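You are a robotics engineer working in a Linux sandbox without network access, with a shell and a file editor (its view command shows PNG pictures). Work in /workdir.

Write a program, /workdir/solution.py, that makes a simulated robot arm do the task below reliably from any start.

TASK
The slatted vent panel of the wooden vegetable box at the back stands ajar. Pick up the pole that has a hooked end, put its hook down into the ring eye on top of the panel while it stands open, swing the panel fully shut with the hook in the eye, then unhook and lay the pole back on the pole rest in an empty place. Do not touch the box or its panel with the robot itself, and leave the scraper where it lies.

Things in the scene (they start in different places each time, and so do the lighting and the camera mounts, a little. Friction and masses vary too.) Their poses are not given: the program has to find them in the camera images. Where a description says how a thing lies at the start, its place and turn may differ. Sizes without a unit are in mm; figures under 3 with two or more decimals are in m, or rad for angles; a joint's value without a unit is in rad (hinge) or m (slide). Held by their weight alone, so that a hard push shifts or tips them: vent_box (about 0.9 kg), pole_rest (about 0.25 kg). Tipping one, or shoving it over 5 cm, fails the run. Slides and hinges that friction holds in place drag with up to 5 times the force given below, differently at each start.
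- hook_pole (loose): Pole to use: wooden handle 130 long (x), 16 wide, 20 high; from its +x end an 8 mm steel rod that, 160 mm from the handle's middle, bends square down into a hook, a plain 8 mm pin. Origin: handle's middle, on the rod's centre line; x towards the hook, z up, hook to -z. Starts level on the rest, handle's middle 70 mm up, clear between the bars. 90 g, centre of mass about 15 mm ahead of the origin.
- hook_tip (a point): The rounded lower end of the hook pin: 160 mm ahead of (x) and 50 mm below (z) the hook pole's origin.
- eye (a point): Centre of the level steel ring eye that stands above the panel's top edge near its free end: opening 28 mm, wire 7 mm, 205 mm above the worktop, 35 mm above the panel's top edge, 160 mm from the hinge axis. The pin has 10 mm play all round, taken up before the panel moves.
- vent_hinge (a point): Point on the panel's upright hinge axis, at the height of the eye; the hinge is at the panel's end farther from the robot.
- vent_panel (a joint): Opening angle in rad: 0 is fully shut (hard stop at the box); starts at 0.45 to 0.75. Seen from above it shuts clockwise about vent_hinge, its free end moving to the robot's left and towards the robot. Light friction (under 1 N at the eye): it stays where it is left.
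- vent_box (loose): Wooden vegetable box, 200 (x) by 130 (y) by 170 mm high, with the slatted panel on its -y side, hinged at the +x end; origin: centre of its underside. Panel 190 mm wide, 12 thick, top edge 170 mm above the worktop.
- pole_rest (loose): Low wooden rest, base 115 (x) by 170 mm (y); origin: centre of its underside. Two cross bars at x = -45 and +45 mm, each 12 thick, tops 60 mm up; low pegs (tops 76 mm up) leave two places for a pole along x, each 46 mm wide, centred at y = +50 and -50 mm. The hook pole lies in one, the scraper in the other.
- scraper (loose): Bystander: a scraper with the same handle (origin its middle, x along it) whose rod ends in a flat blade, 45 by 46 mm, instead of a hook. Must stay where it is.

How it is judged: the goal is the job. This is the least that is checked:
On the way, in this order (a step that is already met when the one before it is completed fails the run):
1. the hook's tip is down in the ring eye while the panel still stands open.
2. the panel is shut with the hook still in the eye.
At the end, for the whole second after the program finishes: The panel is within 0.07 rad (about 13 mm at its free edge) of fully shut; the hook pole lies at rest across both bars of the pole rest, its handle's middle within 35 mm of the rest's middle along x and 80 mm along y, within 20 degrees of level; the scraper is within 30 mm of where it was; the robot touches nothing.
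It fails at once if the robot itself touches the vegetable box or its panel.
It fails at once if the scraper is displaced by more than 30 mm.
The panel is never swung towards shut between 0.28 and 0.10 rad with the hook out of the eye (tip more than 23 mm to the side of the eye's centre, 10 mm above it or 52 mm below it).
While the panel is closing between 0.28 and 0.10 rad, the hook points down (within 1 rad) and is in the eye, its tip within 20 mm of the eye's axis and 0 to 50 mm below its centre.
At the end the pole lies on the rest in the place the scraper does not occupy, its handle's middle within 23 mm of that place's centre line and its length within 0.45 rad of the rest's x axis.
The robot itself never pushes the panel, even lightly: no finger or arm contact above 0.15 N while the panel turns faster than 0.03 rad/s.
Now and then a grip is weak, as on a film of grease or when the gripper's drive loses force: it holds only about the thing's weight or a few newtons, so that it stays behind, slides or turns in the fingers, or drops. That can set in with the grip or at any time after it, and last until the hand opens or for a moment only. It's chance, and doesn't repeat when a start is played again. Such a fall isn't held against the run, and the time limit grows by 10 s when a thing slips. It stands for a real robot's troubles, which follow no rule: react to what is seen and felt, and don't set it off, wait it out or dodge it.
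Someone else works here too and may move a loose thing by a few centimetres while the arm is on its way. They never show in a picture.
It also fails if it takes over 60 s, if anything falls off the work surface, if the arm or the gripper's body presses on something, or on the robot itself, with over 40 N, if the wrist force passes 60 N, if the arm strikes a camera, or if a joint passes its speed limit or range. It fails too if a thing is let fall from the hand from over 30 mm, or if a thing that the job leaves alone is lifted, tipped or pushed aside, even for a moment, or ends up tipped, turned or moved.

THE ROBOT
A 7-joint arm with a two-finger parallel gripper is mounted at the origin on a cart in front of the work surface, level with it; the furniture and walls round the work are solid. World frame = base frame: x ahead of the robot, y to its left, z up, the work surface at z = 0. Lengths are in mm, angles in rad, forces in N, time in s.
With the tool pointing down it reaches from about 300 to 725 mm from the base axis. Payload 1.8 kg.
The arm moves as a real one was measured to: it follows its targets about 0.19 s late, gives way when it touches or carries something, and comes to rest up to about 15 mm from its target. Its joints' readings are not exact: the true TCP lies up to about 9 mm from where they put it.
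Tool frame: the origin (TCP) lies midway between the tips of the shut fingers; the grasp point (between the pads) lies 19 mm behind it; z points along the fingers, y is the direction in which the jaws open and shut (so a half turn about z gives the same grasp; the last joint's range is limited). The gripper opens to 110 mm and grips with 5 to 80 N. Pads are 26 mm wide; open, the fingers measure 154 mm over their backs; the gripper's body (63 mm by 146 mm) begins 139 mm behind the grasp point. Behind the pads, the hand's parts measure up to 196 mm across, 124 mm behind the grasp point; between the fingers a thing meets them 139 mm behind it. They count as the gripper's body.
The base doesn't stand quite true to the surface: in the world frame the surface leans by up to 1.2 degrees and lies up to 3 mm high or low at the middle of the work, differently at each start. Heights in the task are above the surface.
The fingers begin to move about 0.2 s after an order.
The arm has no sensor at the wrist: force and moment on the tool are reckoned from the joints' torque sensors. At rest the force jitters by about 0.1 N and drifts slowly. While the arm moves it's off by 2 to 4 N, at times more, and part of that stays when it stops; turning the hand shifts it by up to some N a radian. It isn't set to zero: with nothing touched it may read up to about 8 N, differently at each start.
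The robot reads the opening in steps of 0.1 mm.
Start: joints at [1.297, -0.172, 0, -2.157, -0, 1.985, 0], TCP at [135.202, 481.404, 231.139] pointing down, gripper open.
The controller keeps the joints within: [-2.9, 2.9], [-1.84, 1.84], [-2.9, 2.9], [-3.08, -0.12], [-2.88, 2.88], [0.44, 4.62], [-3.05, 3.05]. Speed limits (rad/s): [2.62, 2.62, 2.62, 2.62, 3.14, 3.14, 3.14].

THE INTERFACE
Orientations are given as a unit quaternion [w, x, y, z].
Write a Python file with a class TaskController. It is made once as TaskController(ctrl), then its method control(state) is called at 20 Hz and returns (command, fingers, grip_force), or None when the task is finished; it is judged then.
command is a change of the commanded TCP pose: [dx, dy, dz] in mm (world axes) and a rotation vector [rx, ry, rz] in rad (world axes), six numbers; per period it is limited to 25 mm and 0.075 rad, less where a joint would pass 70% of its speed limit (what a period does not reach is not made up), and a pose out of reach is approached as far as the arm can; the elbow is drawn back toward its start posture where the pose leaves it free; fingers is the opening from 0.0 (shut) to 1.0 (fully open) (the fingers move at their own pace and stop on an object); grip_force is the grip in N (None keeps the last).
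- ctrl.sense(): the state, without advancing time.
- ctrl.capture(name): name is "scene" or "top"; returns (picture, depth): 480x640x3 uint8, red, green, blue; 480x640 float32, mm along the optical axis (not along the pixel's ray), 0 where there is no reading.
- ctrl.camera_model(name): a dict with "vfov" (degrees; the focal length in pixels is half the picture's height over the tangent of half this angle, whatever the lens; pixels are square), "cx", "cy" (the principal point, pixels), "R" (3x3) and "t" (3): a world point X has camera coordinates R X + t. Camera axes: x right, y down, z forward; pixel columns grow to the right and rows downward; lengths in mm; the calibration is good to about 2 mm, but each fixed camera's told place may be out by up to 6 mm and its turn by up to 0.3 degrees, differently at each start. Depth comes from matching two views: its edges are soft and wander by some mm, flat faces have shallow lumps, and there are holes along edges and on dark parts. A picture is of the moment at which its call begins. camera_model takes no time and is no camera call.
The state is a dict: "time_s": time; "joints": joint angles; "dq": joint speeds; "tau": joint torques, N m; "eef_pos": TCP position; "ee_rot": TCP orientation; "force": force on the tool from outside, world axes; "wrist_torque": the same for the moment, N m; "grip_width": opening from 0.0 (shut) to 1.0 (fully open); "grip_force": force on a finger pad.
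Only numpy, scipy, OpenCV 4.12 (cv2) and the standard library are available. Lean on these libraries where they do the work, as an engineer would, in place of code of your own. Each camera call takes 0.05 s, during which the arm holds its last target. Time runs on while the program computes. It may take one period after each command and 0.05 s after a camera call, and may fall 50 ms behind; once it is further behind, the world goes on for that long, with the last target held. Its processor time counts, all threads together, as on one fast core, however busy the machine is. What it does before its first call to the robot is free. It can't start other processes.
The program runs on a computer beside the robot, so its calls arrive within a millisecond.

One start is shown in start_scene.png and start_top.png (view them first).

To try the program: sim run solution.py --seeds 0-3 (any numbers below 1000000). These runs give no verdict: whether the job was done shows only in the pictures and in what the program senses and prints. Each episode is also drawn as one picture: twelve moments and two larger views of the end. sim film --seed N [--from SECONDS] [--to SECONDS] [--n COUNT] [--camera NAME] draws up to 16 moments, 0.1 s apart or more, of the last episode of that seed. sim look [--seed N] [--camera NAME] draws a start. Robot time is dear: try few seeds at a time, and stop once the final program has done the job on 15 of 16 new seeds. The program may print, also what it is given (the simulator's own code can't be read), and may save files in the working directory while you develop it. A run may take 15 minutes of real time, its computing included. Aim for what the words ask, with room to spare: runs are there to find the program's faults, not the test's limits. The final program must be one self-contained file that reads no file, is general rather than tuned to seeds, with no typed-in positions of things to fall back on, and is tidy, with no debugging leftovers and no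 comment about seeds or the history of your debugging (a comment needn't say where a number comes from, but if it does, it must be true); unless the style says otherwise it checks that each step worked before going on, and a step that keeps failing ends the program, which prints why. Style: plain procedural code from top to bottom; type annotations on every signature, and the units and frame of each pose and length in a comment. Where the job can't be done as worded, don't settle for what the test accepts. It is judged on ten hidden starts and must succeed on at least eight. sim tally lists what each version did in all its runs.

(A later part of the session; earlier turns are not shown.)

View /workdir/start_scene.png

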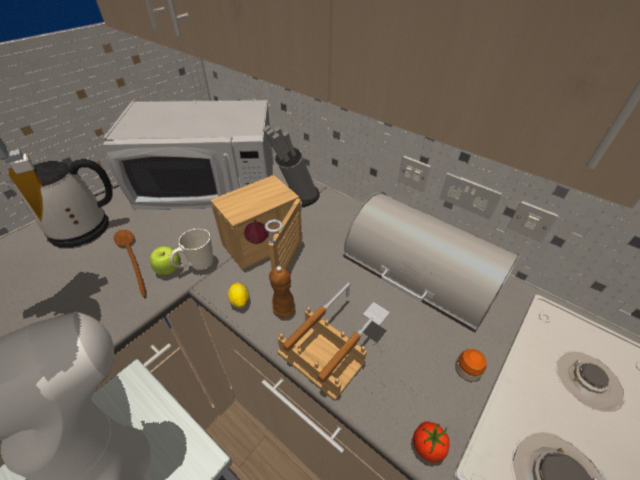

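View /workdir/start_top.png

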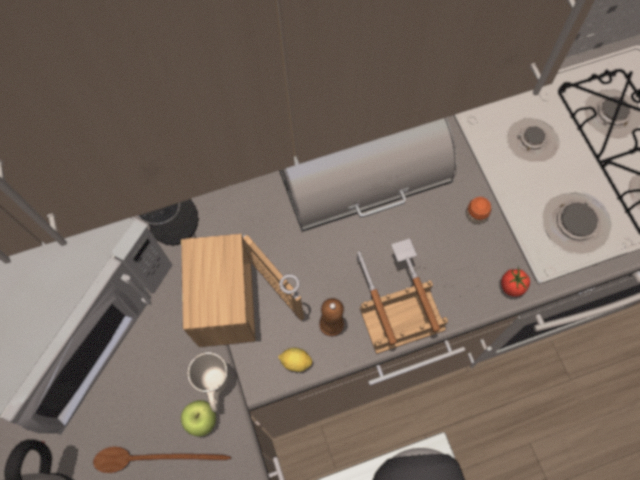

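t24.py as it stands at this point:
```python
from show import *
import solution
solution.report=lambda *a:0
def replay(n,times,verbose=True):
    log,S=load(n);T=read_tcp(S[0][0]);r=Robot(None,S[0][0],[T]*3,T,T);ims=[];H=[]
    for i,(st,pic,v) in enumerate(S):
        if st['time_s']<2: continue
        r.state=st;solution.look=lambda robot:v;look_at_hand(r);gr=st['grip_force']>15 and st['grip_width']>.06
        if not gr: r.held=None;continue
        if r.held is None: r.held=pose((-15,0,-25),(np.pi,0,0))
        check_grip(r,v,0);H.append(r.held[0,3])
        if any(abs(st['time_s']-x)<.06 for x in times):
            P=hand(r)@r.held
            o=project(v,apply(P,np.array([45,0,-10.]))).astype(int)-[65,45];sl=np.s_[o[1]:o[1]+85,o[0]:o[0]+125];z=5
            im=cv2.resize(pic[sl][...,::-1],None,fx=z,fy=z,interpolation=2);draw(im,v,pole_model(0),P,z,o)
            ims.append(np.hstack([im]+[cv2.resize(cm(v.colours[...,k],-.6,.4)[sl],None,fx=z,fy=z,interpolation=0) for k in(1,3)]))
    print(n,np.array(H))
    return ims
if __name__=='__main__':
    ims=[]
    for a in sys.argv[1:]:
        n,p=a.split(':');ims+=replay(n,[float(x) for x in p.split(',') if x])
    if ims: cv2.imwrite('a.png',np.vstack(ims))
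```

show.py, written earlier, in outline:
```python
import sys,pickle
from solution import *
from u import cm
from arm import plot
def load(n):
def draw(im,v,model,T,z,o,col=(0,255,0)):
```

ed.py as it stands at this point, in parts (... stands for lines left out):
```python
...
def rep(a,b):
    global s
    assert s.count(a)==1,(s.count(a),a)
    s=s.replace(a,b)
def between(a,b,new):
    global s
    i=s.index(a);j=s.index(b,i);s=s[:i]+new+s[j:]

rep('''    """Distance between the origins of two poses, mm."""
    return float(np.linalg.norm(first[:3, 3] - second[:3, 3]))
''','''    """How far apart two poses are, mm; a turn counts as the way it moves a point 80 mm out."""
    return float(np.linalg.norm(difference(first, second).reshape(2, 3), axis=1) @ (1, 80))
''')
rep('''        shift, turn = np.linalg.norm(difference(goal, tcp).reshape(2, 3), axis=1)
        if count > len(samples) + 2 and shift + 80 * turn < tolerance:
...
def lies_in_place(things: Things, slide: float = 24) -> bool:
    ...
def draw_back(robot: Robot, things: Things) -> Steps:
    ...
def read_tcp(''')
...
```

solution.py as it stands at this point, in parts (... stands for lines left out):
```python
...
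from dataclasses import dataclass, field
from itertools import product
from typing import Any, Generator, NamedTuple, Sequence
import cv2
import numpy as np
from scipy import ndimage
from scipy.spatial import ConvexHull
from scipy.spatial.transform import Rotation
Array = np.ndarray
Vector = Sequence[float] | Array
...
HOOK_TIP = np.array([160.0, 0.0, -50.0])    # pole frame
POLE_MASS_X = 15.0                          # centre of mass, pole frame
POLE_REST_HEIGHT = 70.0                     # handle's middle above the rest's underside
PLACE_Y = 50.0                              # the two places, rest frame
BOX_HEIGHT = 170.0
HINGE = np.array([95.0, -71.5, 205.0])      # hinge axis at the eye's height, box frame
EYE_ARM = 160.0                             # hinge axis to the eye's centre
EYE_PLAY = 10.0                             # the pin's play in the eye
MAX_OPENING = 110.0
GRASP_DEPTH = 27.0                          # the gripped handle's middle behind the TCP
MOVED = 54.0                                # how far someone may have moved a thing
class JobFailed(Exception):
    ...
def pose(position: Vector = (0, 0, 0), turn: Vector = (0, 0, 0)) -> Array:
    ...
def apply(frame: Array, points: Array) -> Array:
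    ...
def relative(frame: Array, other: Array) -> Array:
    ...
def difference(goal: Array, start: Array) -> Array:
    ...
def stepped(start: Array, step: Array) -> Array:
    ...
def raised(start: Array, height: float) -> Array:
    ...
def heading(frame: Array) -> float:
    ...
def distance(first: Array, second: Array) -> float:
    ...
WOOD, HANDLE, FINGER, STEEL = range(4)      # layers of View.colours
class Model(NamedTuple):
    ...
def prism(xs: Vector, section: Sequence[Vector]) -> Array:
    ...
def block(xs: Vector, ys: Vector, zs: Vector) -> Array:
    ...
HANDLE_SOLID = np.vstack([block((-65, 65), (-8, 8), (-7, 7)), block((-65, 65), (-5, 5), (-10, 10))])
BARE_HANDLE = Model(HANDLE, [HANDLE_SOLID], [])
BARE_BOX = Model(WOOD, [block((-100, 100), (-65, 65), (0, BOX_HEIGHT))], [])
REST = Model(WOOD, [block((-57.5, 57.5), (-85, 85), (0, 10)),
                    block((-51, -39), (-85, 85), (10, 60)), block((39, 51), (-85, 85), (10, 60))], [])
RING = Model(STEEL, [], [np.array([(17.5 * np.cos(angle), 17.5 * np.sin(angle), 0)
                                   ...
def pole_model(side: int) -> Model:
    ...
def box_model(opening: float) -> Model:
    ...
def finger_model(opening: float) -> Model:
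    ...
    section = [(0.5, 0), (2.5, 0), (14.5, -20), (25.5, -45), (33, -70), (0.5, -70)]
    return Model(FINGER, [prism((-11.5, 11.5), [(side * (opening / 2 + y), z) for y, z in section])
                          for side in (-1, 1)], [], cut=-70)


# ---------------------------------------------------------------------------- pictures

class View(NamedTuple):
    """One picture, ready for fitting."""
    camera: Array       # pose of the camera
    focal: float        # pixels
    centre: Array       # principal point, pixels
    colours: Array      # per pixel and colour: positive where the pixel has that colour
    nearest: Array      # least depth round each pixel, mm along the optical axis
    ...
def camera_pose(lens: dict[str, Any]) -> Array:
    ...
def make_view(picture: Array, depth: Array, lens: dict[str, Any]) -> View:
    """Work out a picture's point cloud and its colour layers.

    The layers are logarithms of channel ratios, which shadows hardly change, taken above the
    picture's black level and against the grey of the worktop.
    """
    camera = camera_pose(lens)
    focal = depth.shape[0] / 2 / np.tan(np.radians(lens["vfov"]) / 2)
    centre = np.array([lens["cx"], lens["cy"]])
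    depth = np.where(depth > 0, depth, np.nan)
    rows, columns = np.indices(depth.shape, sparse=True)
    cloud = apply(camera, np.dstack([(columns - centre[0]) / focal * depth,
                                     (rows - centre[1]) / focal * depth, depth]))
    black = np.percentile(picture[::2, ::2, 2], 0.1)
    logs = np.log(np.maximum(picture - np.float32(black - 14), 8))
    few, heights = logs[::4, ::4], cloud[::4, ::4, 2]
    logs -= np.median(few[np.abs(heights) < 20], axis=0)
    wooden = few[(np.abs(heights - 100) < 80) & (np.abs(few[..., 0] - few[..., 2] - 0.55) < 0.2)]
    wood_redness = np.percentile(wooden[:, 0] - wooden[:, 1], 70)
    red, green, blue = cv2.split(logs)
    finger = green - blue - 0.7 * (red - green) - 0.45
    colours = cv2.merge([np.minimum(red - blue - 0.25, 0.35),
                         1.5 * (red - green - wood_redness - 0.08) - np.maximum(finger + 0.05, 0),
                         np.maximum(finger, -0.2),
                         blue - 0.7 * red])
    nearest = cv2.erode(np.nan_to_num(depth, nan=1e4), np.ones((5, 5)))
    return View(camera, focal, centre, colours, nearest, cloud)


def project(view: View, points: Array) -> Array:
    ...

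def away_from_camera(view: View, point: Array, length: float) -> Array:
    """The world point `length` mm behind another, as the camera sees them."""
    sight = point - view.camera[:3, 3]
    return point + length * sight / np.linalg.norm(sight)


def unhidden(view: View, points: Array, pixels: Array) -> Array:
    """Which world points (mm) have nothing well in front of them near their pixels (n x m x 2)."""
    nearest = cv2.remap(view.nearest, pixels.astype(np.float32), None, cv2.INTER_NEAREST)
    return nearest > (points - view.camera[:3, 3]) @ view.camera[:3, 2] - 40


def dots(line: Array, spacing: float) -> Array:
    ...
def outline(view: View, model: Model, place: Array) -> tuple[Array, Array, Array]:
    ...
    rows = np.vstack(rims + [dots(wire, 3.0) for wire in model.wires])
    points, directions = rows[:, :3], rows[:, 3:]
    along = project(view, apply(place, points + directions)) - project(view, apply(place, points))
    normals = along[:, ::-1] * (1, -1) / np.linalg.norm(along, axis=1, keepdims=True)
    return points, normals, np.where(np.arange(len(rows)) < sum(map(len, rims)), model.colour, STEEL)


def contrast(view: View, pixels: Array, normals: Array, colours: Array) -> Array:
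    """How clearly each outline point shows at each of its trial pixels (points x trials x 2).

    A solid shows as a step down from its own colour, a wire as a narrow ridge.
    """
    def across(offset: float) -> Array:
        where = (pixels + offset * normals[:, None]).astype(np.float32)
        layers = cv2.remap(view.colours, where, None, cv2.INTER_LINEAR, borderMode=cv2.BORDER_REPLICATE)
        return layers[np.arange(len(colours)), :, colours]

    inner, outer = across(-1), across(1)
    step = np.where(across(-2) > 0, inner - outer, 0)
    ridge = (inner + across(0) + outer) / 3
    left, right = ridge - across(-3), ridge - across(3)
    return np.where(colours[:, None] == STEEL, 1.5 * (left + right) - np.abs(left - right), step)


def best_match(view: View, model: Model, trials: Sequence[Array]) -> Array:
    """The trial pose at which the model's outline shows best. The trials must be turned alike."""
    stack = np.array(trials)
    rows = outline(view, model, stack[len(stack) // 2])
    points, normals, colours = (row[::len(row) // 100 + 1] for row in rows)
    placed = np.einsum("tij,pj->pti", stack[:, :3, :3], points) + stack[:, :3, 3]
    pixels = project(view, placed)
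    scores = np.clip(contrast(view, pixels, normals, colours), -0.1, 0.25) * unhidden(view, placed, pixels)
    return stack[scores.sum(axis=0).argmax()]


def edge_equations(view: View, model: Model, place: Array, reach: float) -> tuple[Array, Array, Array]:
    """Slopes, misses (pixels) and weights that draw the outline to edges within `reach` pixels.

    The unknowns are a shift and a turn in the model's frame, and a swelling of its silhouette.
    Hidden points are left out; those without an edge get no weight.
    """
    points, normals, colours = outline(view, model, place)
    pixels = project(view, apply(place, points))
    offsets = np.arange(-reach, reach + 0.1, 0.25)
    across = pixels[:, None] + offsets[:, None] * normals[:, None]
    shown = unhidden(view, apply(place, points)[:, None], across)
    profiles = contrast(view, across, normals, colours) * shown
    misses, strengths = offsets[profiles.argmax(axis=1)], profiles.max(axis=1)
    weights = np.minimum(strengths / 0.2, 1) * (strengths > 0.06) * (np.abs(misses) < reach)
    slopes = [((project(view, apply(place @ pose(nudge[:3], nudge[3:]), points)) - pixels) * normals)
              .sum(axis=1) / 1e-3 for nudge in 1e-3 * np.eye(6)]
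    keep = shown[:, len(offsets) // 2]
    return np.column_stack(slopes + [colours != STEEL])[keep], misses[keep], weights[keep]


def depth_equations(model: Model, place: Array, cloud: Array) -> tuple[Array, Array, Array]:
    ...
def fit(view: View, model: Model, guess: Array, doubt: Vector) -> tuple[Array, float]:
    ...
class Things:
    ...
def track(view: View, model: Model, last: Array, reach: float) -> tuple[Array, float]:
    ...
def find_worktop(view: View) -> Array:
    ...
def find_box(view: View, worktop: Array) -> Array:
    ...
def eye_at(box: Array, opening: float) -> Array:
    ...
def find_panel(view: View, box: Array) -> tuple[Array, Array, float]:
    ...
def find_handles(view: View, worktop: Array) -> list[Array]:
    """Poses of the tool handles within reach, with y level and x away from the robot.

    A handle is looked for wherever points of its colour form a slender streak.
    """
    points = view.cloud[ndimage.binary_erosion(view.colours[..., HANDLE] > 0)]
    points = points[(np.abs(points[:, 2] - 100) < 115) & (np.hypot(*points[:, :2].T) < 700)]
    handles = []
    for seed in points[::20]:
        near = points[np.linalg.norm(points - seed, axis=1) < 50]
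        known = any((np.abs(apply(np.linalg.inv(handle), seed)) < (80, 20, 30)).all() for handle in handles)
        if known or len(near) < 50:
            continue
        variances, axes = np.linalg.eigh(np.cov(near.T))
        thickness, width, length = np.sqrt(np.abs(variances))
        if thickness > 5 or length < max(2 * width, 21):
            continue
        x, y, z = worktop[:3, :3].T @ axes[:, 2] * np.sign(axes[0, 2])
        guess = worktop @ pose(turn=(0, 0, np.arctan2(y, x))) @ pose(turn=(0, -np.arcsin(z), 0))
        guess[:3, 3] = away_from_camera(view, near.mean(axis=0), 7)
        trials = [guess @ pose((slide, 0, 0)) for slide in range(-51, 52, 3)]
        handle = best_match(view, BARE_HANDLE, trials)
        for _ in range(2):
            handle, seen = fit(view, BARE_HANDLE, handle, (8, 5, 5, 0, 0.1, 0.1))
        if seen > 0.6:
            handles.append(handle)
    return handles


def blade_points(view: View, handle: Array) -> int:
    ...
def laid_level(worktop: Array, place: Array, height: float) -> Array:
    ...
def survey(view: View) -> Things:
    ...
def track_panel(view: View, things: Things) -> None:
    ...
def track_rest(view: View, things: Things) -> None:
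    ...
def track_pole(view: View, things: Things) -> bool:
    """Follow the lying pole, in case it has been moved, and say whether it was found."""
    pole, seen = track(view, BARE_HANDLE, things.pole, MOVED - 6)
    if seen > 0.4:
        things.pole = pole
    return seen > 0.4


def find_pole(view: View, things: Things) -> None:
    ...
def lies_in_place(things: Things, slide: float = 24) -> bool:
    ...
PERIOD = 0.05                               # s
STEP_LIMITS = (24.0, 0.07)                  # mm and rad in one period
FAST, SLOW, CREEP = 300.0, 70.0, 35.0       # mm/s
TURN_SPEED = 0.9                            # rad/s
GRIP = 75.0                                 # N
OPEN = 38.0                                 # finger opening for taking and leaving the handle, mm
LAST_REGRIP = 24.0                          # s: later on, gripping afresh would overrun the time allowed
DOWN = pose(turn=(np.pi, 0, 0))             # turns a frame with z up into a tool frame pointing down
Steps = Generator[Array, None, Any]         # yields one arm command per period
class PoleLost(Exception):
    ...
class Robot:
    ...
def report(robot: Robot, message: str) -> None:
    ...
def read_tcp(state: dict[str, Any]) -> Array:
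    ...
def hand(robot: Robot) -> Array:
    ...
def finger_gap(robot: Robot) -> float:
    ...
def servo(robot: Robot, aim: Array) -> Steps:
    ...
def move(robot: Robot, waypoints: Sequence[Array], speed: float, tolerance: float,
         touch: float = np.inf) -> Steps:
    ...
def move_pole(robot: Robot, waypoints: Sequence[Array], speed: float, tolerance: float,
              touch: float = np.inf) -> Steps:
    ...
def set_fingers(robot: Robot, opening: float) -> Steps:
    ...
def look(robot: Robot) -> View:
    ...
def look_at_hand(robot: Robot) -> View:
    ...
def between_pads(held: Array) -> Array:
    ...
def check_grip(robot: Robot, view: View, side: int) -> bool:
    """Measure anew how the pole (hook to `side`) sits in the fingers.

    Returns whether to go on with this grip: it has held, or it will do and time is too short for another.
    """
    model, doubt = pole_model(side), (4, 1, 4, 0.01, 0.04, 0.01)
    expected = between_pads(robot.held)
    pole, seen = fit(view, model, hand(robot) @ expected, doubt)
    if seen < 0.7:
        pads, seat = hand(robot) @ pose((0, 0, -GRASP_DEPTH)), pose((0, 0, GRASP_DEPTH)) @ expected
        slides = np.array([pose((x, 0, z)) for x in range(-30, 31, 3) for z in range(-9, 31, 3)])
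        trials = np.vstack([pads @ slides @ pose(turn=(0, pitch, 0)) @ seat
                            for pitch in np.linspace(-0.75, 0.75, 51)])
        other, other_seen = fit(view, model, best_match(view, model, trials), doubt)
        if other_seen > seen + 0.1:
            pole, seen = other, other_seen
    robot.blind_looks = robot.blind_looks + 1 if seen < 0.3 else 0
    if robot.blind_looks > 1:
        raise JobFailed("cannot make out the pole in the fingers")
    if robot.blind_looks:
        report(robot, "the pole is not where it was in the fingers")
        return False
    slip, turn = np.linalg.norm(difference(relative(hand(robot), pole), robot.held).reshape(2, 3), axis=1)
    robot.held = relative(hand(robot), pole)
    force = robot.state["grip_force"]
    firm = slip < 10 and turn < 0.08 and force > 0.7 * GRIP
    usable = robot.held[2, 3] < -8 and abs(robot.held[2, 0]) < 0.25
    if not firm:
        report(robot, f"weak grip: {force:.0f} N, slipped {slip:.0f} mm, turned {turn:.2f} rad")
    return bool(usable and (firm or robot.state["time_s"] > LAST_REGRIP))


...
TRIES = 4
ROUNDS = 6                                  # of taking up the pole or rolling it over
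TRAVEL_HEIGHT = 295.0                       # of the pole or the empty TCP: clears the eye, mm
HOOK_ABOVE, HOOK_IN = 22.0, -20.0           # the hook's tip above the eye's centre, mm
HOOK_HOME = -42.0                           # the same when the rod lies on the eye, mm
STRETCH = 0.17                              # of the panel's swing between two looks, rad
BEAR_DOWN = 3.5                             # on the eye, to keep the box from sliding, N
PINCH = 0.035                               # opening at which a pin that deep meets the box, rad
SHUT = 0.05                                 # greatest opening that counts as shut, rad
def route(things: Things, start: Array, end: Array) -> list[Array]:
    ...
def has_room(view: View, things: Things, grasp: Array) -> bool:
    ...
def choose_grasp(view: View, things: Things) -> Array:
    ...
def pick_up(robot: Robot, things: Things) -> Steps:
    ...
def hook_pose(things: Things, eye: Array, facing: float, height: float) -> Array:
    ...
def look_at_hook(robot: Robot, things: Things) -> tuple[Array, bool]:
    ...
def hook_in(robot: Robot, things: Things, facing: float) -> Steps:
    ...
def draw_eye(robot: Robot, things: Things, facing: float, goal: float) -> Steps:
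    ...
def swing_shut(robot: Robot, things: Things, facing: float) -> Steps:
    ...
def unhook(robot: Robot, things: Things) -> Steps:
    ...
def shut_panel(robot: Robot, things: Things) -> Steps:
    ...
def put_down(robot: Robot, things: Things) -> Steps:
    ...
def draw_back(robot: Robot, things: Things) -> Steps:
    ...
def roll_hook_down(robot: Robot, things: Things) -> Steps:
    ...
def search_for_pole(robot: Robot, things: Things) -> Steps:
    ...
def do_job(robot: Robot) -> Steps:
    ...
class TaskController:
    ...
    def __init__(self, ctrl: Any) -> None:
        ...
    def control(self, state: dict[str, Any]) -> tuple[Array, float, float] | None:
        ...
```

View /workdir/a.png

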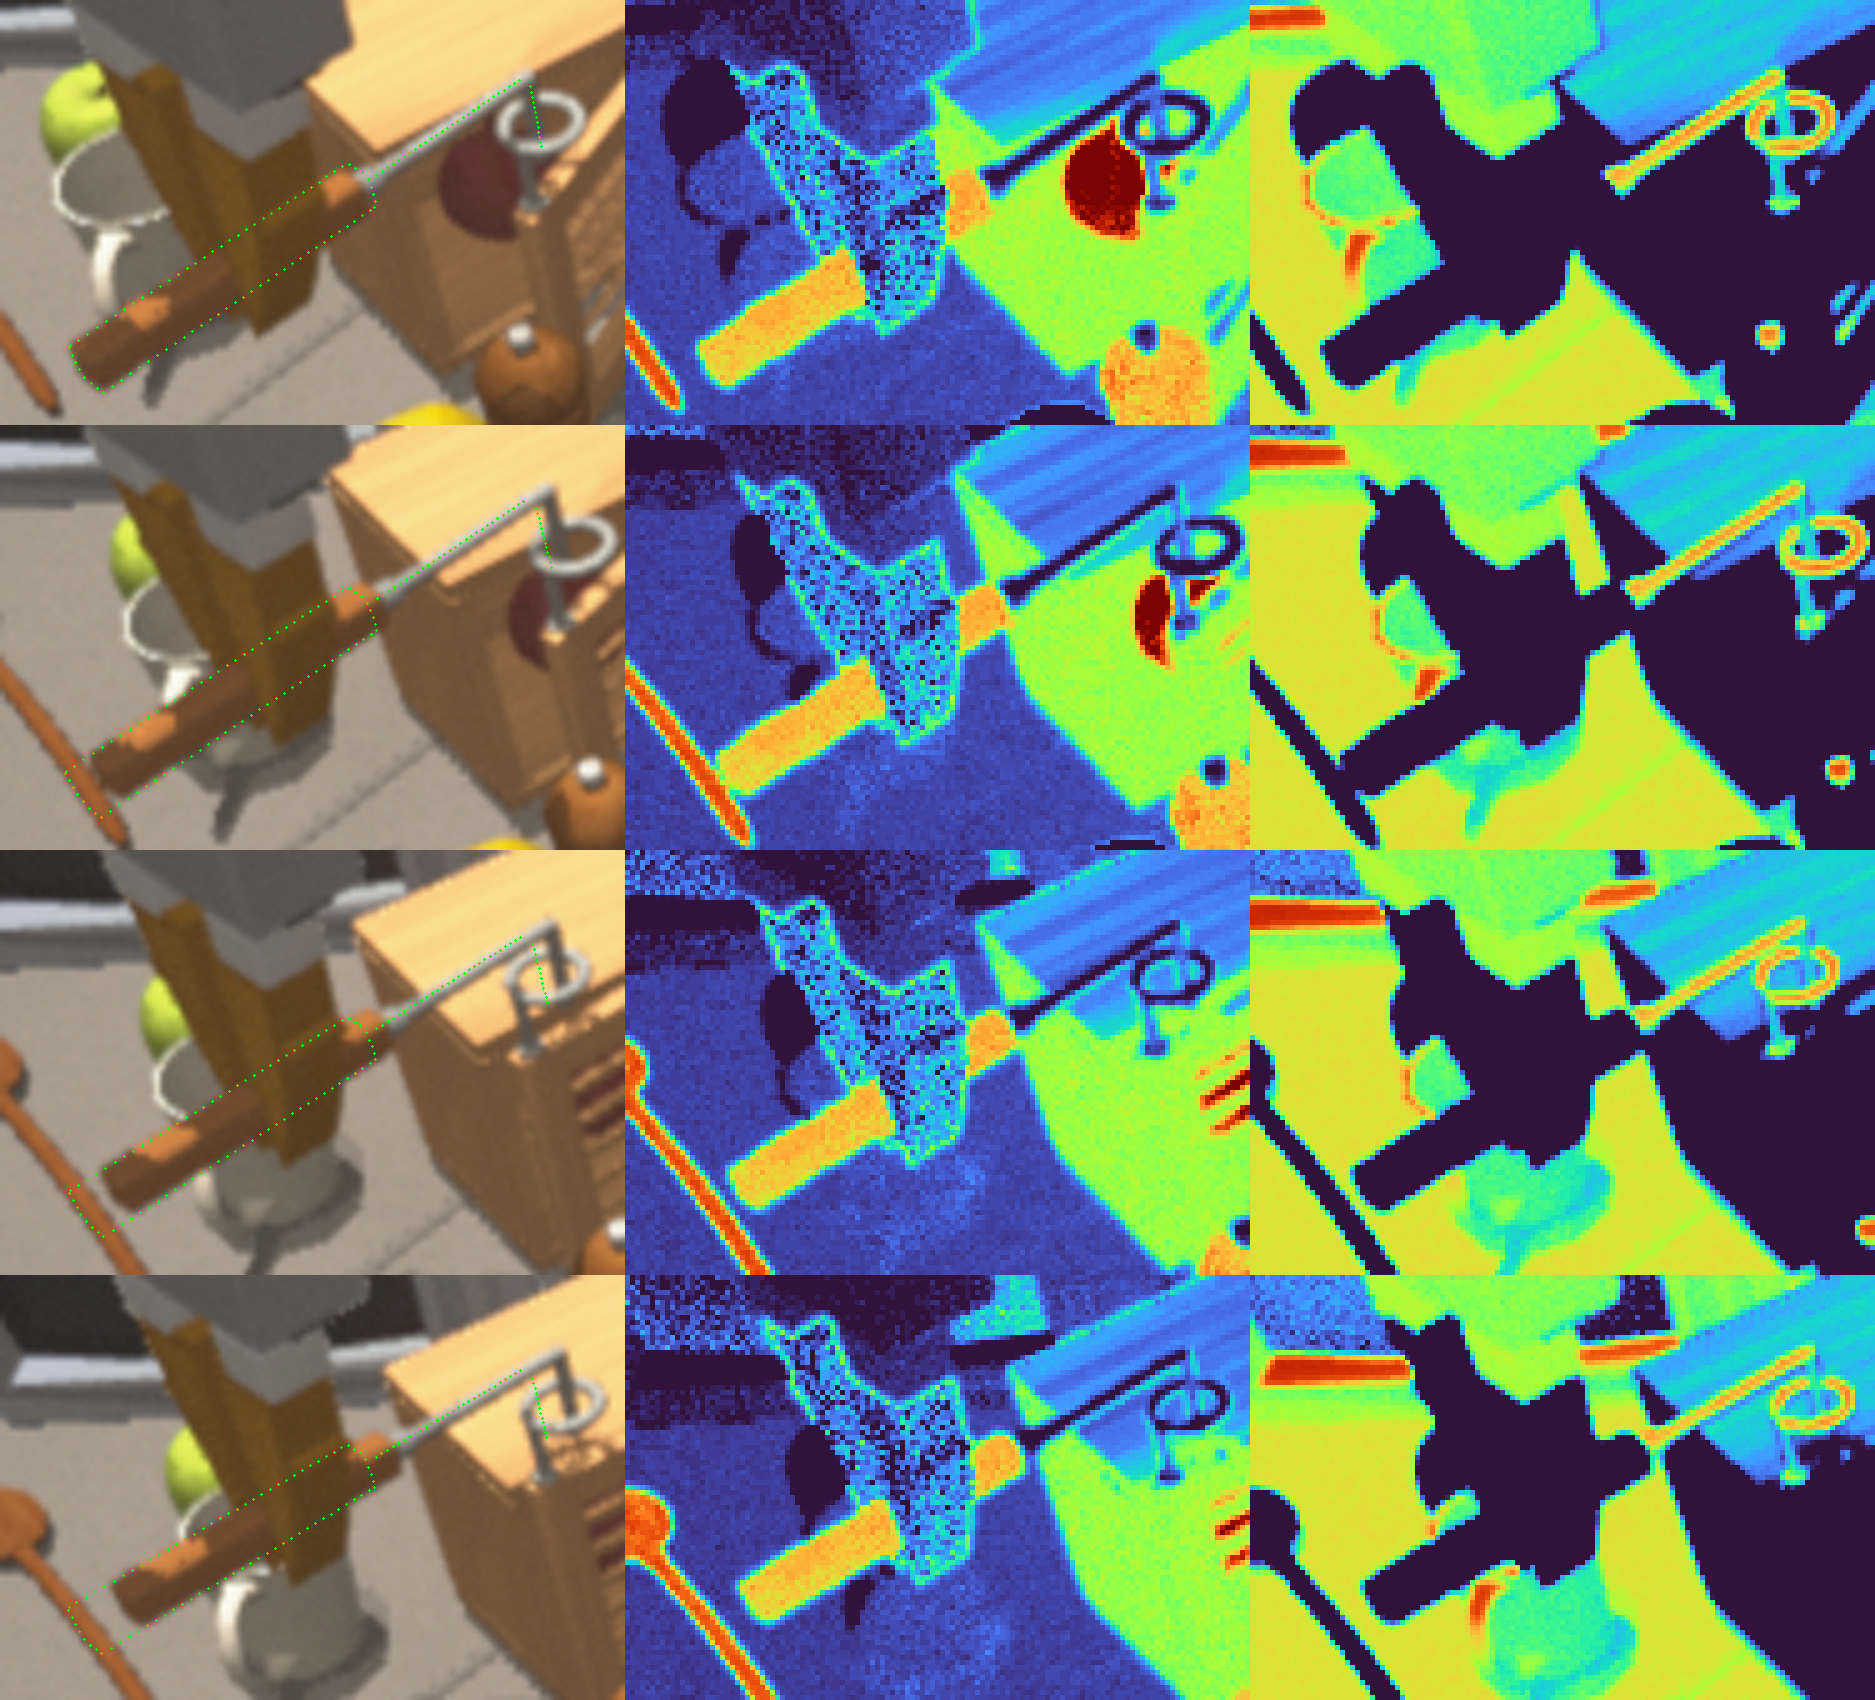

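```bash
cd /workdir && ALL=$(ls data/r[0-9]*.pkl | sed 's/data.r//;s/.pkl/:/') && python t24.py $ALL > before.txt; cp solution.py sol_b.py; cat > ed7.py <<'E'
exec(open('ed.py').read().split("rep('''    \"\"\"Distance")[0])
between('def unhidden(','def dots(','''def clearance(view: View, points: Array, pixels: Array) -> Array:
    """How far behind world points the nearest surface round their pixels (n x m x 2) lies, mm.

    It is 0 where there is no reading.
    """
    nearest = cv2.remap(view.nearest, pixels.astype(np.float32), None, cv2.INTER_NEAREST)
    return np.where(np.isfinite(nearest), nearest - (points - view.camera[:3, 3]) @ view.camera[:3, 2], 0)


''')
rep("np.nan_to_num(depth, nan=1e4), np.ones((5, 5)))","np.nan_to_num(depth, nan=np.inf), np.ones((5, 5)))")
rep("np.where(np.isfinite(nearest), nearest -","np.where(nearest < 1e5, nearest -")
rep('''def contrast(view: View, pixels: Array, normals: Array, colours: Array) -> Array:''','''def contrast(view: View, pixels: Array, normals: Array, colours: Array, behind: Array) -> Array:''')
rep('''    A solid shows as a step down from its own colour, a wire as a narrow ridge.
''','''    A solid shows as a step down from its own colour at its own depth, a wire as a narrow ridge.
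    `behind` is the points' `clearance`.
''')
rep("step = np.where(across(-2) > 0, inner - outer, 0)","step = np.where((across(-2) > 0) & (behind < SAME_DEPTH), inner - outer, 0)")
rep('''    return np.where(colours[:, None] == STEEL, 1.5 * (left + right) - np.abs(left - right), step)''',
'''    wire = 1.5 * (left + right) - np.abs(left - right)
    return np.where(colours[:, None] == STEEL, wire, step) * (behind > -SAME_DEPTH)''')
rep('''    scores = np.clip(contrast(view, pixels, normals, colours), -0.1, 0.25) * unhidden(view, placed, pixels)
''','''    scores = np.clip(contrast(view, pixels, normals, colours, clearance(view, placed, pixels)), -0.1, 0.25)
''')
rep('''    shown = unhidden(view, apply(place, points)[:, None], across)
    profiles = contrast(view, across, normals, colours) * shown
''','''    behind = clearance(view, apply(place, points)[:, None], across)
    profiles = contrast(view, across, normals, colours, behind)
''')
rep("    keep = shown[:, len(offsets) // 2]","    keep = behind[:, len(offsets) // 2] > -SAME_DEPTH")
rep('''class View(NamedTuple):''','''SAME_DEPTH = 40.0       # surfaces further than this before or behind an outline are other things, mm


class View(NamedTuple):''')
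open('solution.py','w').write(s)
E
python ed7.py; python t24.py $ALL > after.txt; diff before.txt after.txt | grep '^[<>]' | sort -k2,2 -s
```

```text
< 38896 [-13.9 -14.9 -15.9 -16.  -15.9 -16.2 -16.1 -13. ]
> 38896 [-13.9 -14.9 -15.6 -16.4 -16.  -16.7 -16.4 -13.2]
< 39392 [-14.4 -15.5 -14.9 -10.4 -14.6]
> 39392 [-14.4 -15.6 -14.9 -10.5 -14.7]
< 39460 [-13.7 -13.6 -16.2 -17.5 -17.1 -16.2 -17.1 -12.8]
> 39460 [-13.7 -13.6 -18.1 -18.4 -17.2 -16.3 -17.1 -12.8]
< 39472 [ -7.3  -6.5  -8.3  -8.5  -8.6 -10.   -9.4  -6. ]
> 39472 [-7.4 -6.4 -8.3 -8.5 -8.6 -9.9 -9.2 -5.9]
< 39725 [-10.9 -11.3 -14.8 -16.2 -15.9 -12.8 -13.8  -9.3]
> 39725 [-10.9 -11.3 -15.5 -16.3 -16.  -12.9 -14.5  -9.4]
< 39874 [-15.2 -16.5 -16.8 -16.3 -16.7 -13.7]
> 39874 [-15.3 -16.1 -16.9 -16.3 -16.5 -13.6]
< 39876 [-14.2 -14.7 -19.5 -20.7 -21.4 -21.2 -14.6]
> 39876 [-14.2 -14.7 -18.9 -20.5 -21.4 -21.6 -14.4]
< 39906 [ -7.3 -13.1 -12.9 -13.  -12.9 -13.7  -7.2]
> 39906 [ -7.3 -12.8 -13.1 -13.  -12.9 -13.7  -7.3]
< 40266 [-15.8 -15.6 -10.1 -14.6 -17.  -16.5 -16.2 -16.  -12.7]
> 40266 [-15.8 -15.6 -10.1 -14.6 -17.7 -16.5 -16.7 -16.1 -12.6]
< 40385 [-12.7  13.8  16.5 -13.  -14.1 -14.3 -13.8 -13.4 -13.4 -14.  -12.5]
> 40385 [-12.6  13.9  16.6 -13.  -14.1 -14.5 -13.8 -13.6 -13.4 -14.3 -12.6]
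< 40386 [-11.9 -14.4 -11.2 -11.6 -14.2 -13.9 -13.8 -14.5 -14.2 -10.1]
> 40386 [-11.9 -14.6 -11.4 -11.5 -14.2 -14.1 -14.  -14.6 -14.1 -10.1]
< 40438 [-15.6 -19.3 -20.6 -20.5 -19.4 -20.9 -15.2]
> 40438 [-15.6 -19.3 -20.7 -20.5 -19.8 -20.9 -15.2]
< 40658 [-11.8 -12.8 -15.  -15.2 -14.  -16.  -16.2 -12.1]
> 40658 [-11.8 -12.8 -14.9 -15.5 -14.  -16.2 -16.  -12.1]
< 40681 [-17.2 -22.5 -22.2 -20.7 -21.3 -21.2 -23.9 -21.6 -21.5 -18.1]
> 40681 [-17.3 -21.8 -22.4 -20.6 -21.5 -20.8 -24.1 -21.5 -21.5 -18.3]
< 40684 [-7.2 -6.4 -8.9 -7.9 -9.6 -7.9 -9.3 -9.1 -6. ]
> 40684 [-7.1 -6.4 -8.9 -7.6 -9.9 -8.  -9.4 -9.6 -5.9]
< 40718 [-16.5 -15.8 -19.4 -18.5 -21.3 -19.5 -21.3 -15.5]
> 40718 [-16.4 -15.9 -19.5 -19.  -21.4 -19.3 -21.4 -15.7]
< 40941 [-15.6 -18.8 -19.3 -18.1 -20.1 -19.3 -19.2 -18.8 -18.7 -15.3]
> 40941 [-15.6 -19.1 -20.1 -18.2 -19.7 -19.5 -19.2 -19.1 -18.9 -15.3]
< 41081 [-13.3 -13.1 -19.2 -17.7 -18.9 -18.8 -14. ]
> 41081 [-13.4 -13.2 -19.1 -18.6 -19.1 -19.  -14.1]
< 41121 [-15.6 -17.5 -17.4 -17.3]
> 41121 [-15.6 -17.6 -17.5 -17.1]
< 41144 [-15.1 -13.9 -17.4 -17.1 -16.4 -17.8 -19.8 -13.5]
> 41144 [-15.1 -14.  -17.5 -17.5 -16.5 -18.2 -19.8 -13.6]
< 41199 [-12.6  -5.7  -8.2  -7.6  -8.6  -6.5  -9.1  -4.8]
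> 41199 [-12.8  -5.8  -8.   -7.6  -8.5  -6.5  -8.4  -4.7]
< 41226 [ -7.5 -13.2 -13.7 -12.7 -11.1  -9.7  -9.4 -10.5 -10.7  -6.8]
> 41226 [ -7.5 -13.3 -13.9 -12.6 -10.4  -9.6  -9.4 -10.6 -10.7  -6.8]
< 41239 [ -9.9 -13.2 -13.9  -9.9  -9.2 -11.7  -9.9 -10.   -9.3 -11.4 -11.   -8.3]
> 41239 [ -9.9 -13.2 -13.9  -9.9  -9.2 -11.7  -9.9 -10.1  -9.2 -11.9 -11.1  -8.3]
< 41475 [-15.5 -13.7 -12.1 -10.  -10.8 -20.4 -22.7 -27.6 -11.2  -9.8]
> 41475 [-15.6 -13.8 -12.3 -11.9 -10.9 -14.2 -11.6 -12.6 -11.4 -10. ]
```

```bash
cd /workdir && python - <<'E'
from t24 import *
a=[cv2.resize(cv2.imread(f'pics/film_{k}_109.png')[920:1075,820:985],None,fx=3.75,fy=3.75,interpolation=2) for k in(82,85)]
ims=replay('40681',[8.7,24.9])
top=np.hstack(a);W=ims[0].shape[1];top=cv2.copyMakeBorder(top,0,0,0,W-top.shape[1],0)
cv2.imwrite('a.png',np.vstack([top]+ims))
log,S=load('40681');trace([l for l in log if l[0]['time_s']>22],'b.png')
E
```

```text
40681 [-17.3 -21.8 -22.4 -20.6 -21.5 -20.8 -24.1 -21.5 -21.5 -18.3]
```

View /workdir/a.png

View /workdir/b.png

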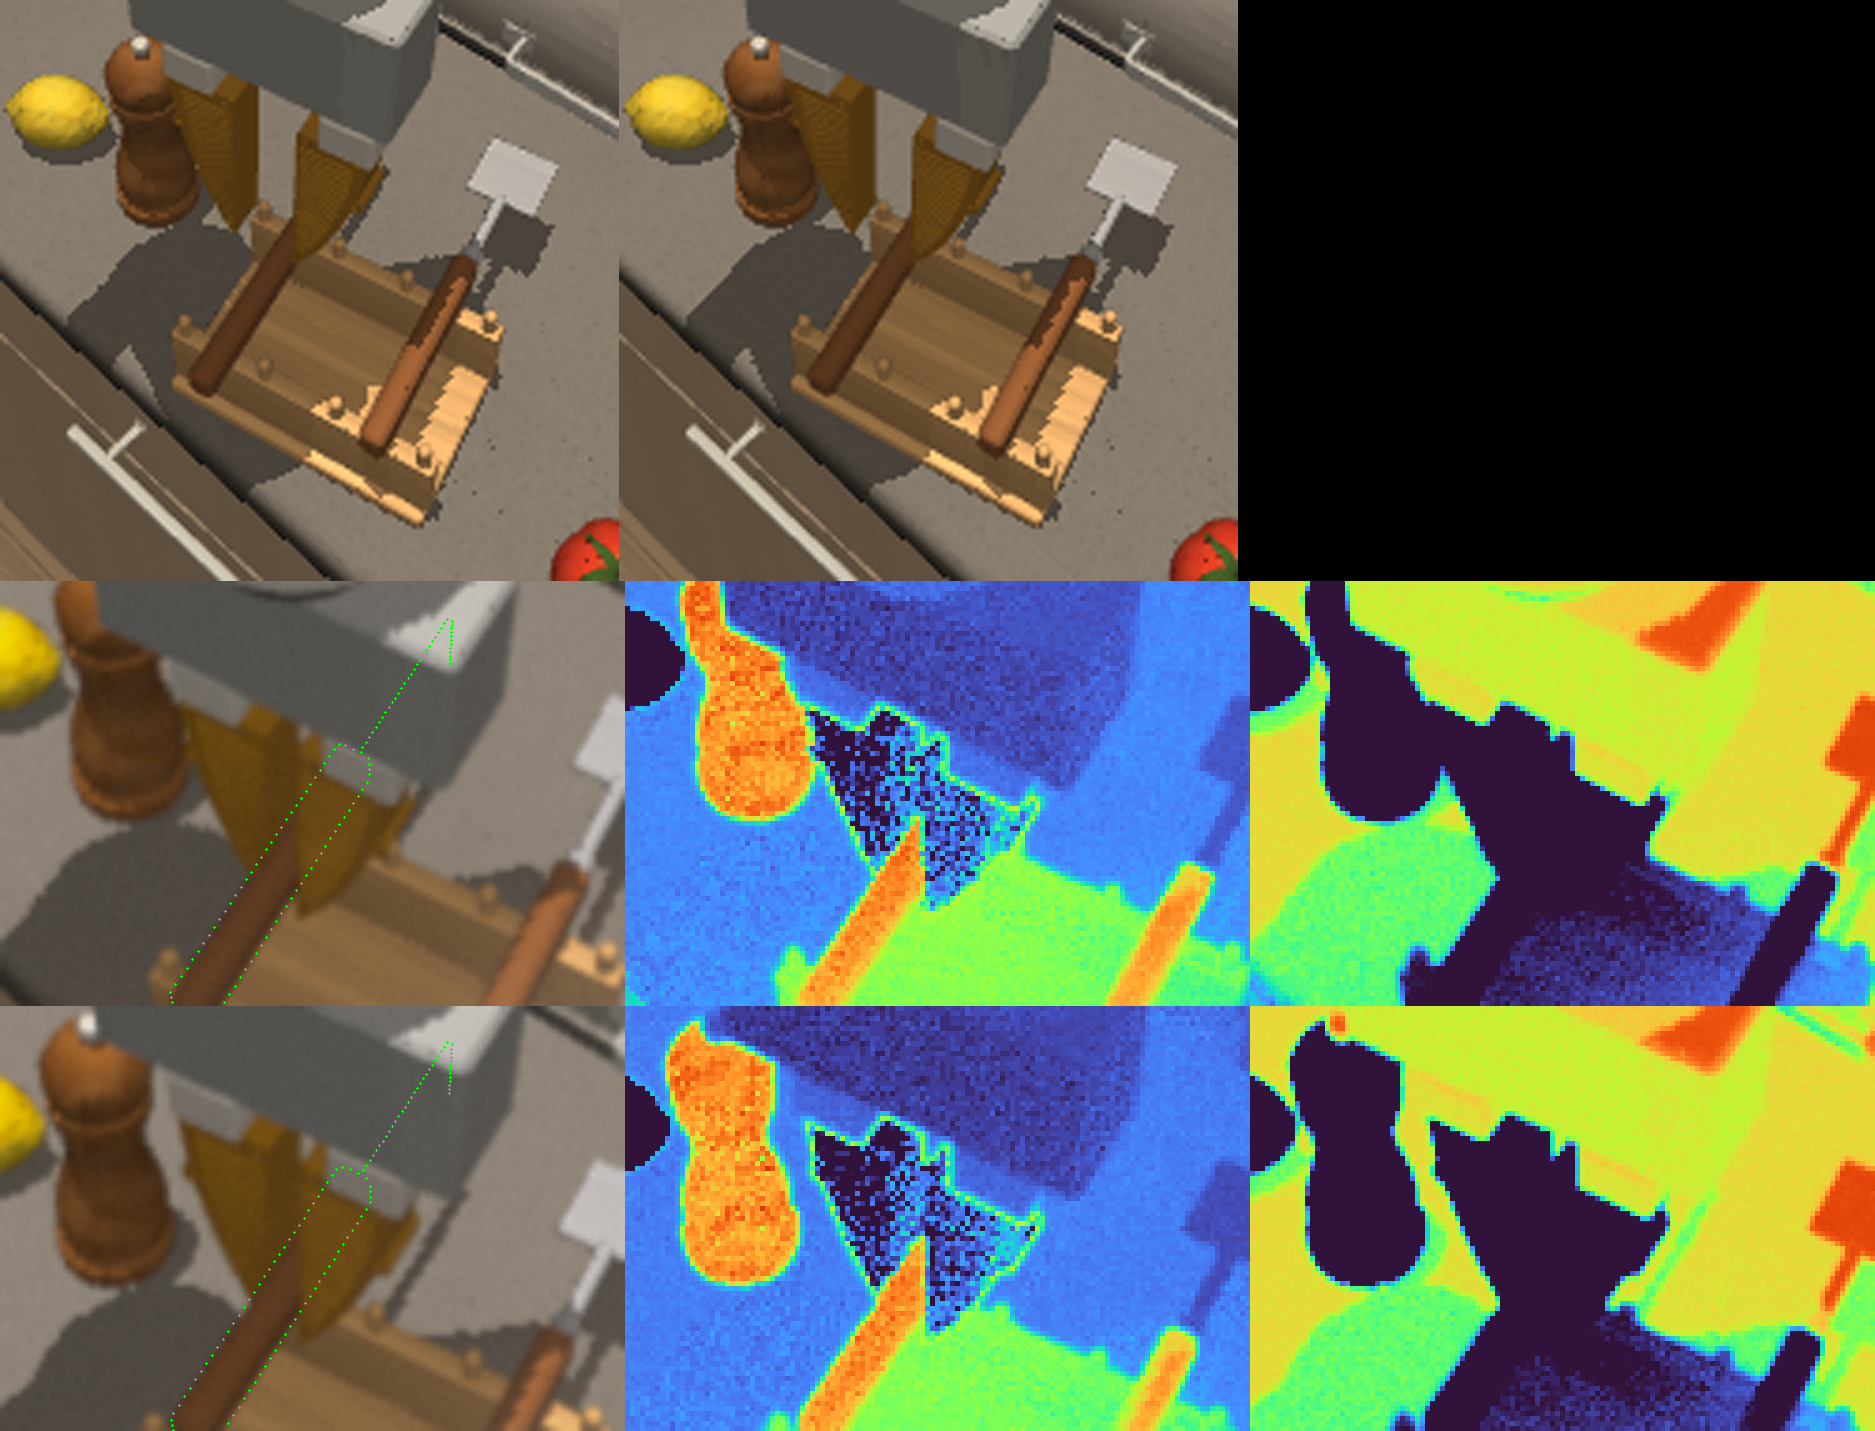

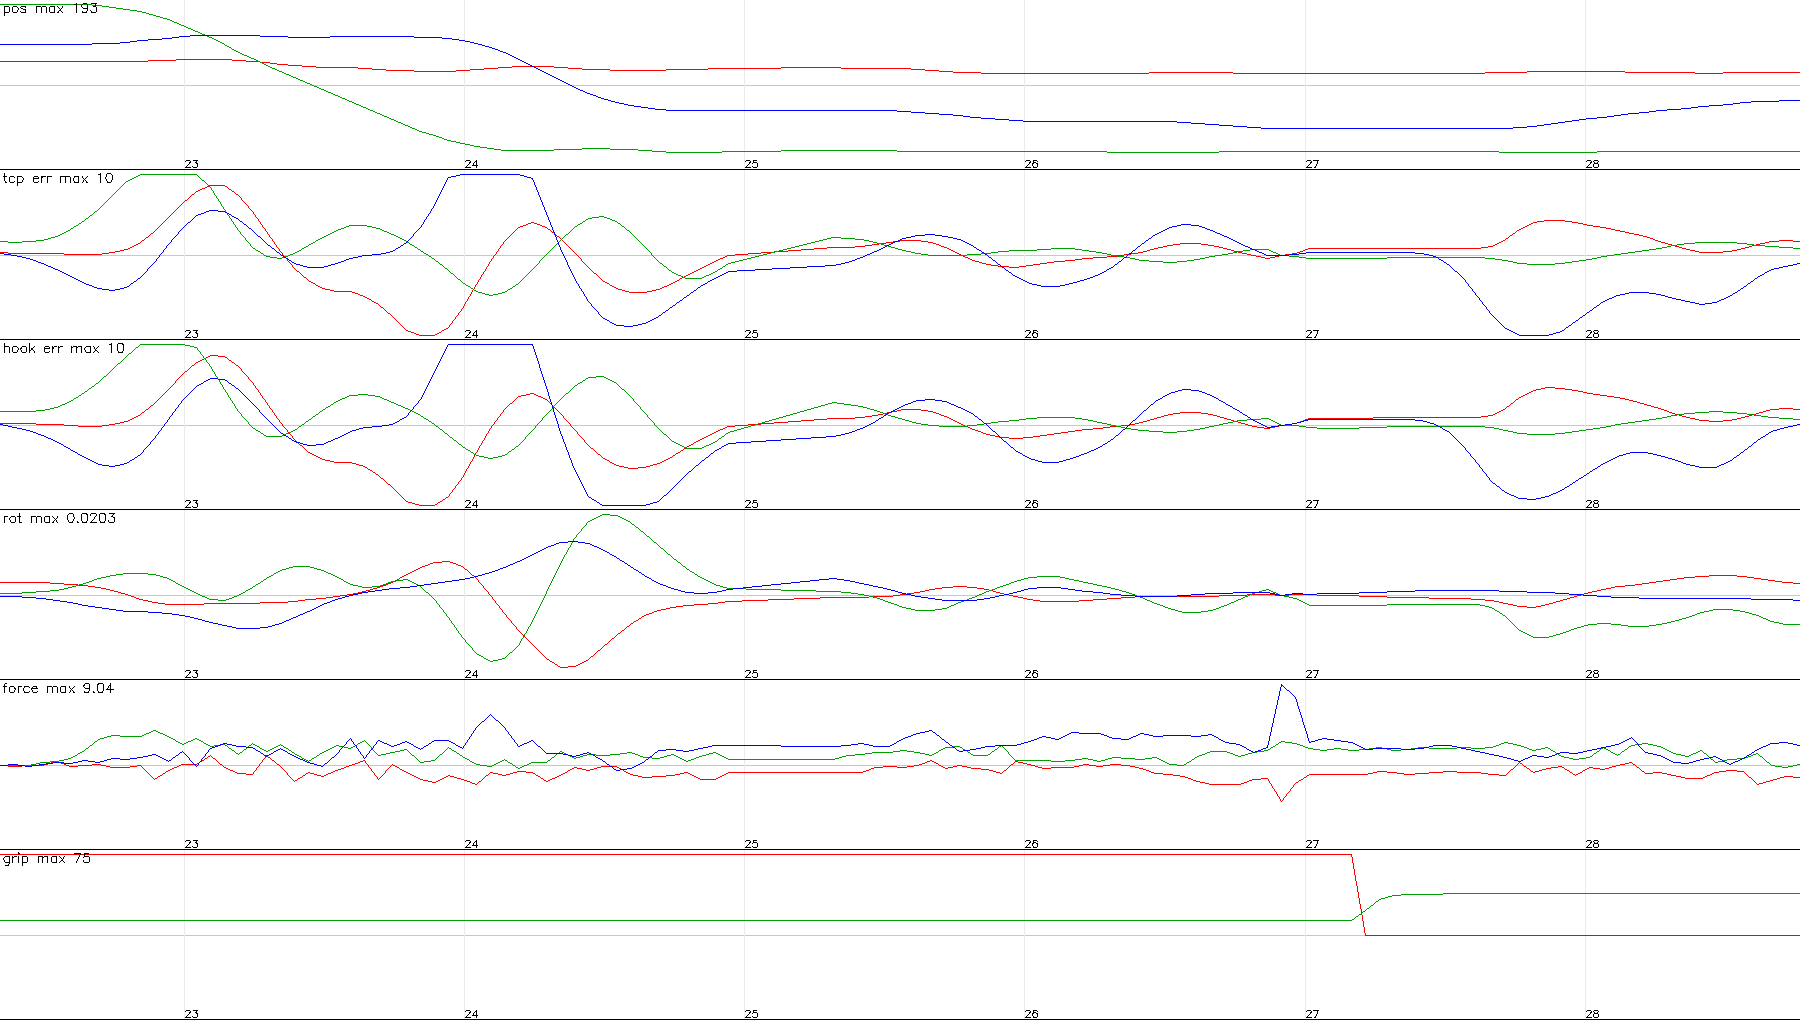

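```bash
cd /workdir && cat > t25.py <<'E'
from show import *
import glob,copy,importlib
M=importlib.import_module(sys.argv[1]);rng=np.random.default_rng(0);bad=0;N=0
for fn in sorted(glob.glob('data/r[0-9]*.pkl')):
    log,S=load(fn[6:-4]);t0=M.survey(S[0][2]);out=[]
    for i,(st,pic,v) in enumerate(S):
        if st['time_s']<2 or st['grip_width']<.3 or st['eef_pos'][2]>140 or st['eef_pos'][1]>-100 or not(st['time_s']<8.5 or i==len(S)-1): continue
        R=[]
        for k in range(8):
            t=copy.deepcopy(t0);t.pole=t.pole@pose((*rng.uniform(-4,4,2),0),(0,0,rng.uniform(-.03,.03)))
            if k>5: t.pole=t.pole@pose((*rng.uniform(-30,30,2),0))
            M.track_pole(v,t);R.append(relative(t.rest,t.pole)[:2,3])
        R=np.array(R);e=np.linalg.norm(R-np.median(R,0),axis=1);bad+=(e>4).sum();N+=8
        if e.max()>4: out.append((round(st['time_s'],1),e.round().tolist()))
    if out: print(fn,out)
print(bad,N)
E
python t25.py solution; cp solution.py sol_c.py; cat > ed8.py <<'E'
exec(open('ed.py').read().split("rep('''    \"\"\"Distance")[0])
rep('''    scores = np.clip(contrast(view, pixels, normals, colours, clearance(view, placed, pixels)), -0.1, 0.25)
''','''    behind = clearance(view, placed, pixels)
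    # An outline point that is in plain view but does not show counts against its trial.
    scores = np.clip(contrast(view, pixels, normals, colours, behind), -0.1, 0.25) - 0.08 * (behind > -15)
''')
open('solution.py','w').write(s)
E
python ed8.py; python t25.py solution
```

```text
data/r39392.pkl [(7.6, [17.0, 0.0, 0.0, 0.0, 0.0, 0.0, 0.0, 0.0])]
data/r39460.pkl [(27.5, [20.0, 0.0, 0.0, 0.0, 0.0, 0.0, 0.0, 0.0])]
data/r40681.pkl [(28.8, [0.0, 32.0, 2.0, 0.0, 3.0, 0.0, 0.0, 0.0])]
3 584
data/r39392.pkl [(7.6, [0.0, 0.0, 0.0, 1.0, 0.0, 0.0, 10.0, 0.0])]
data/r40438.pkl [(8.4, [0.0, 4.0, 0.0, 0.0, 0.0, 0.0, 0.0, 0.0])]
data/r40681.pkl [(28.8, [3.0, 9.0, 17.0, 0.0, 1.0, 4.0, 0.0, 20.0])]
5 584
```

```bash
cd /workdir && cp sol_c.py solution.py && cat > ed8.py <<'E'
exec(open('ed.py').read().split("rep('''    \"\"\"Distance")[0])
rep('''    pole, seen = track(view, BARE_HANDLE, things.pole, MOVED - 6)
''','''    pole = track(view, BARE_HANDLE, things.pole, MOVED - 6)[0]
    pole, seen = fit(view, BARE_HANDLE, slide_to_match(view, BARE_HANDLE, pole, 40), (3, 3, 0.5, 0, 0, 0.03))
''')
rep('''def edge_equations(''','''def slide_to_match(view: View, model: Model, place: Array, reach: int) -> Array:
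    """Slide a slender model by up to `reach` mm along its length, which only its ends pin down."""
    return best_match(view, model, [place @ pose((slide, 0, 0)) for slide in range(-reach, reach + 1)])


def edge_equations(''')
rep('''        trials = [guess @ pose((slide, 0, 0)) for slide in range(-51, 52, 3)]
        handle = best_match(view, BARE_HANDLE, trials)
''','''        handle = slide_to_match(view, BARE_HANDLE, guess, 50)
''')
open('solution.py','w').write(s)
E
python ed8.py; python t25.py solution; cp solution.py sol_d.py
python - <<'E'
exec(open('ed.py').read().split("rep('''    \"\"\"Distance")[0])
rep('''    pole, seen = fit(view, model, hand(robot) @ expected, doubt)
''','''    pole = fit(view, model, hand(robot) @ expected, doubt)[0]
    pole, seen = fit(view, model, slide_to_match(view, model, pole, 25), doubt)
''')
open('solution.py','w').write(s)
E
ALL=$(ls data/r[0-9]*.pkl | sed 's/data.r//;s/.pkl/:/'); python t24.py $ALL > after2.txt; diff after.txt after2.txt | grep '^[<>]' | sort -k2,2 -s
```

```text
0 584
< 38896 [-13.9 -14.9 -15.6 -16.4 -16.  -16.7 -16.4 -13.2]
> 38896 [-13.8 -15.  -15.5 -15.8 -15.6 -16.5 -15.9 -12.7]
< 39392 [-14.4 -15.6 -14.9 -10.5 -14.7]
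> 39392 [-13.7 -15.6 -18.6 -17.9 -14.8]
< 39460 [-13.7 -13.6 -18.1 -18.4 -17.2 -16.3 -17.1 -12.8]
> 39460 [-13.6 -13.6 -18.1 -18.6 -17.  -15.9 -17.3 -12.5]
< 39472 [-7.4 -6.4 -8.3 -8.5 -8.6 -9.9 -9.2 -5.9]
> 39472 [ -6.5  -6.2  -8.1  -8.3  -8.5 -10.   -8.9  -5.8]
< 39725 [-10.9 -11.3 -15.5 -16.3 -16.  -12.9 -14.5  -9.4]
> 39725 [-10.6 -11.3 -16.2 -16.7 -16.1 -12.5 -14.1  -8.7]
< 39874 [-15.3 -16.1 -16.9 -16.3 -16.5 -13.6]
> 39874 [-15.5 -16.6 -16.9 -16.3 -16.4 -13.1]
< 39876 [-14.2 -14.7 -18.9 -20.5 -21.4 -21.6 -14.4]
> 39876 [-13.9 -14.7 -19.9 -20.8 -21.8 -21.4 -13.8]
< 39906 [ -7.3 -12.8 -13.1 -13.  -12.9 -13.7  -7.3]
> 39906 [ -6.6 -13.5 -12.4 -12.9 -12.7 -13.7  -6.7]
< 40266 [-15.8 -15.6 -10.1 -14.6 -17.7 -16.5 -16.7 -16.1 -12.6]
> 40266 [-15.7 -15.6  -9.9 -14.5 -18.1 -16.2 -16.8 -15.7 -12.1]
< 40385 [-12.6  13.9  16.6 -13.  -14.1 -14.5 -13.8 -13.6 -13.4 -14.3 -12.6]
> 40385 [-12.4  14.   16.6 -13.1 -13.7 -13.8 -13.6 -13.3 -13.3 -13.6 -12.5]
< 40386 [-11.9 -14.6 -11.4 -11.5 -14.2 -14.1 -14.  -14.6 -14.1 -10.1]
> 40386 [-11.5 -14.2 -10.8 -11.3 -14.9 -13.3 -13.8 -14.7 -14.   -9.8]
< 40438 [-15.6 -19.3 -20.7 -20.5 -19.8 -20.9 -15.2]
> 40438 [-15.4 -19.1 -18.8 -17.8 -18.8 -19.9 -14.7]
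< 40658 [-11.8 -12.8 -14.9 -15.5 -14.  -16.2 -16.  -12.1]
> 40658 [-11.6 -12.9 -14.7 -15.  -13.9 -16.2 -16.  -11.2]
< 40681 [-17.3 -21.8 -22.4 -20.6 -21.5 -20.8 -24.1 -21.5 -21.5 -18.3]
> 40681 [-18.  -22.7 -22.8 -19.9 -21.8 -22.7 -24.5 -21.3 -20.8 -17.8]
< 40684 [-7.1 -6.4 -8.9 -7.6 -9.9 -8.  -9.4 -9.6 -5.9]
> 40684 [-6.6 -6.4 -9.  -6.6 -8.7 -7.8 -9.5 -9.4 -5.7]
< 40718 [-16.4 -15.9 -19.5 -19.  -21.4 -19.3 -21.4 -15.7]
> 40718 [-16.6 -16.1 -18.5 -17.8 -21.7 -18.5 -22.1 -15.1]
< 40941 [-15.6 -19.1 -20.1 -18.2 -19.7 -19.5 -19.2 -19.1 -18.9 -15.3]
> 40941 [-15.4 -19.1 -19.6 -17.8 -20.9 -19.5 -19.3 -19.2 -18.6 -14. ]
< 41081 [-13.4 -13.2 -19.1 -18.6 -19.1 -19.  -14.1]
> 41081 [-13.2 -13.2 -20.  -19.1 -19.3 -19.1 -13.2]
< 41121 [-15.6 -17.6 -17.5 -17.1]
> 41121 [-15.8 -17.5 -17.2 -16.9]
< 41144 [-15.1 -14.  -17.5 -17.5 -16.5 -18.2 -19.8 -13.6]
> 41144 [-15.2 -13.8 -17.4 -16.  -15.7 -18.6 -19.8 -13. ]
< 41199 [-12.8  -5.8  -8.   -7.6  -8.5  -6.5  -8.4  -4.7]
> 41199 [-11.9  -5.   -7.9  -7.   -8.9  -6.6  -8.6  -4.1]
< 41226 [ -7.5 -13.3 -13.9 -12.6 -10.4  -9.6  -9.4 -10.6 -10.7  -6.8]
> 41226 [ -6.7 -13.6 -14.  -10.5  -9.6  -8.9  -8.9  -9.9 -10.1  -6.4]
< 41239 [ -9.9 -13.2 -13.9  -9.9  -9.2 -11.7  -9.9 -10.1  -9.2 -11.9 -11.1  -8.3]
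> 41239 [ -9.2 -13.4 -14.2  -9.2  -8.9 -11.6  -9.6  -9.9  -9.1 -12.  -10.8  -7.8]
< 41475 [-15.6 -13.8 -12.3 -11.9 -10.9 -14.2 -11.6 -12.6 -11.4 -10. ]
> 41475 [-15.3 -13.  -12.9 -13.3 -10.9 -14.5  -8.1 -13.8 -10.9  -9.7]
```

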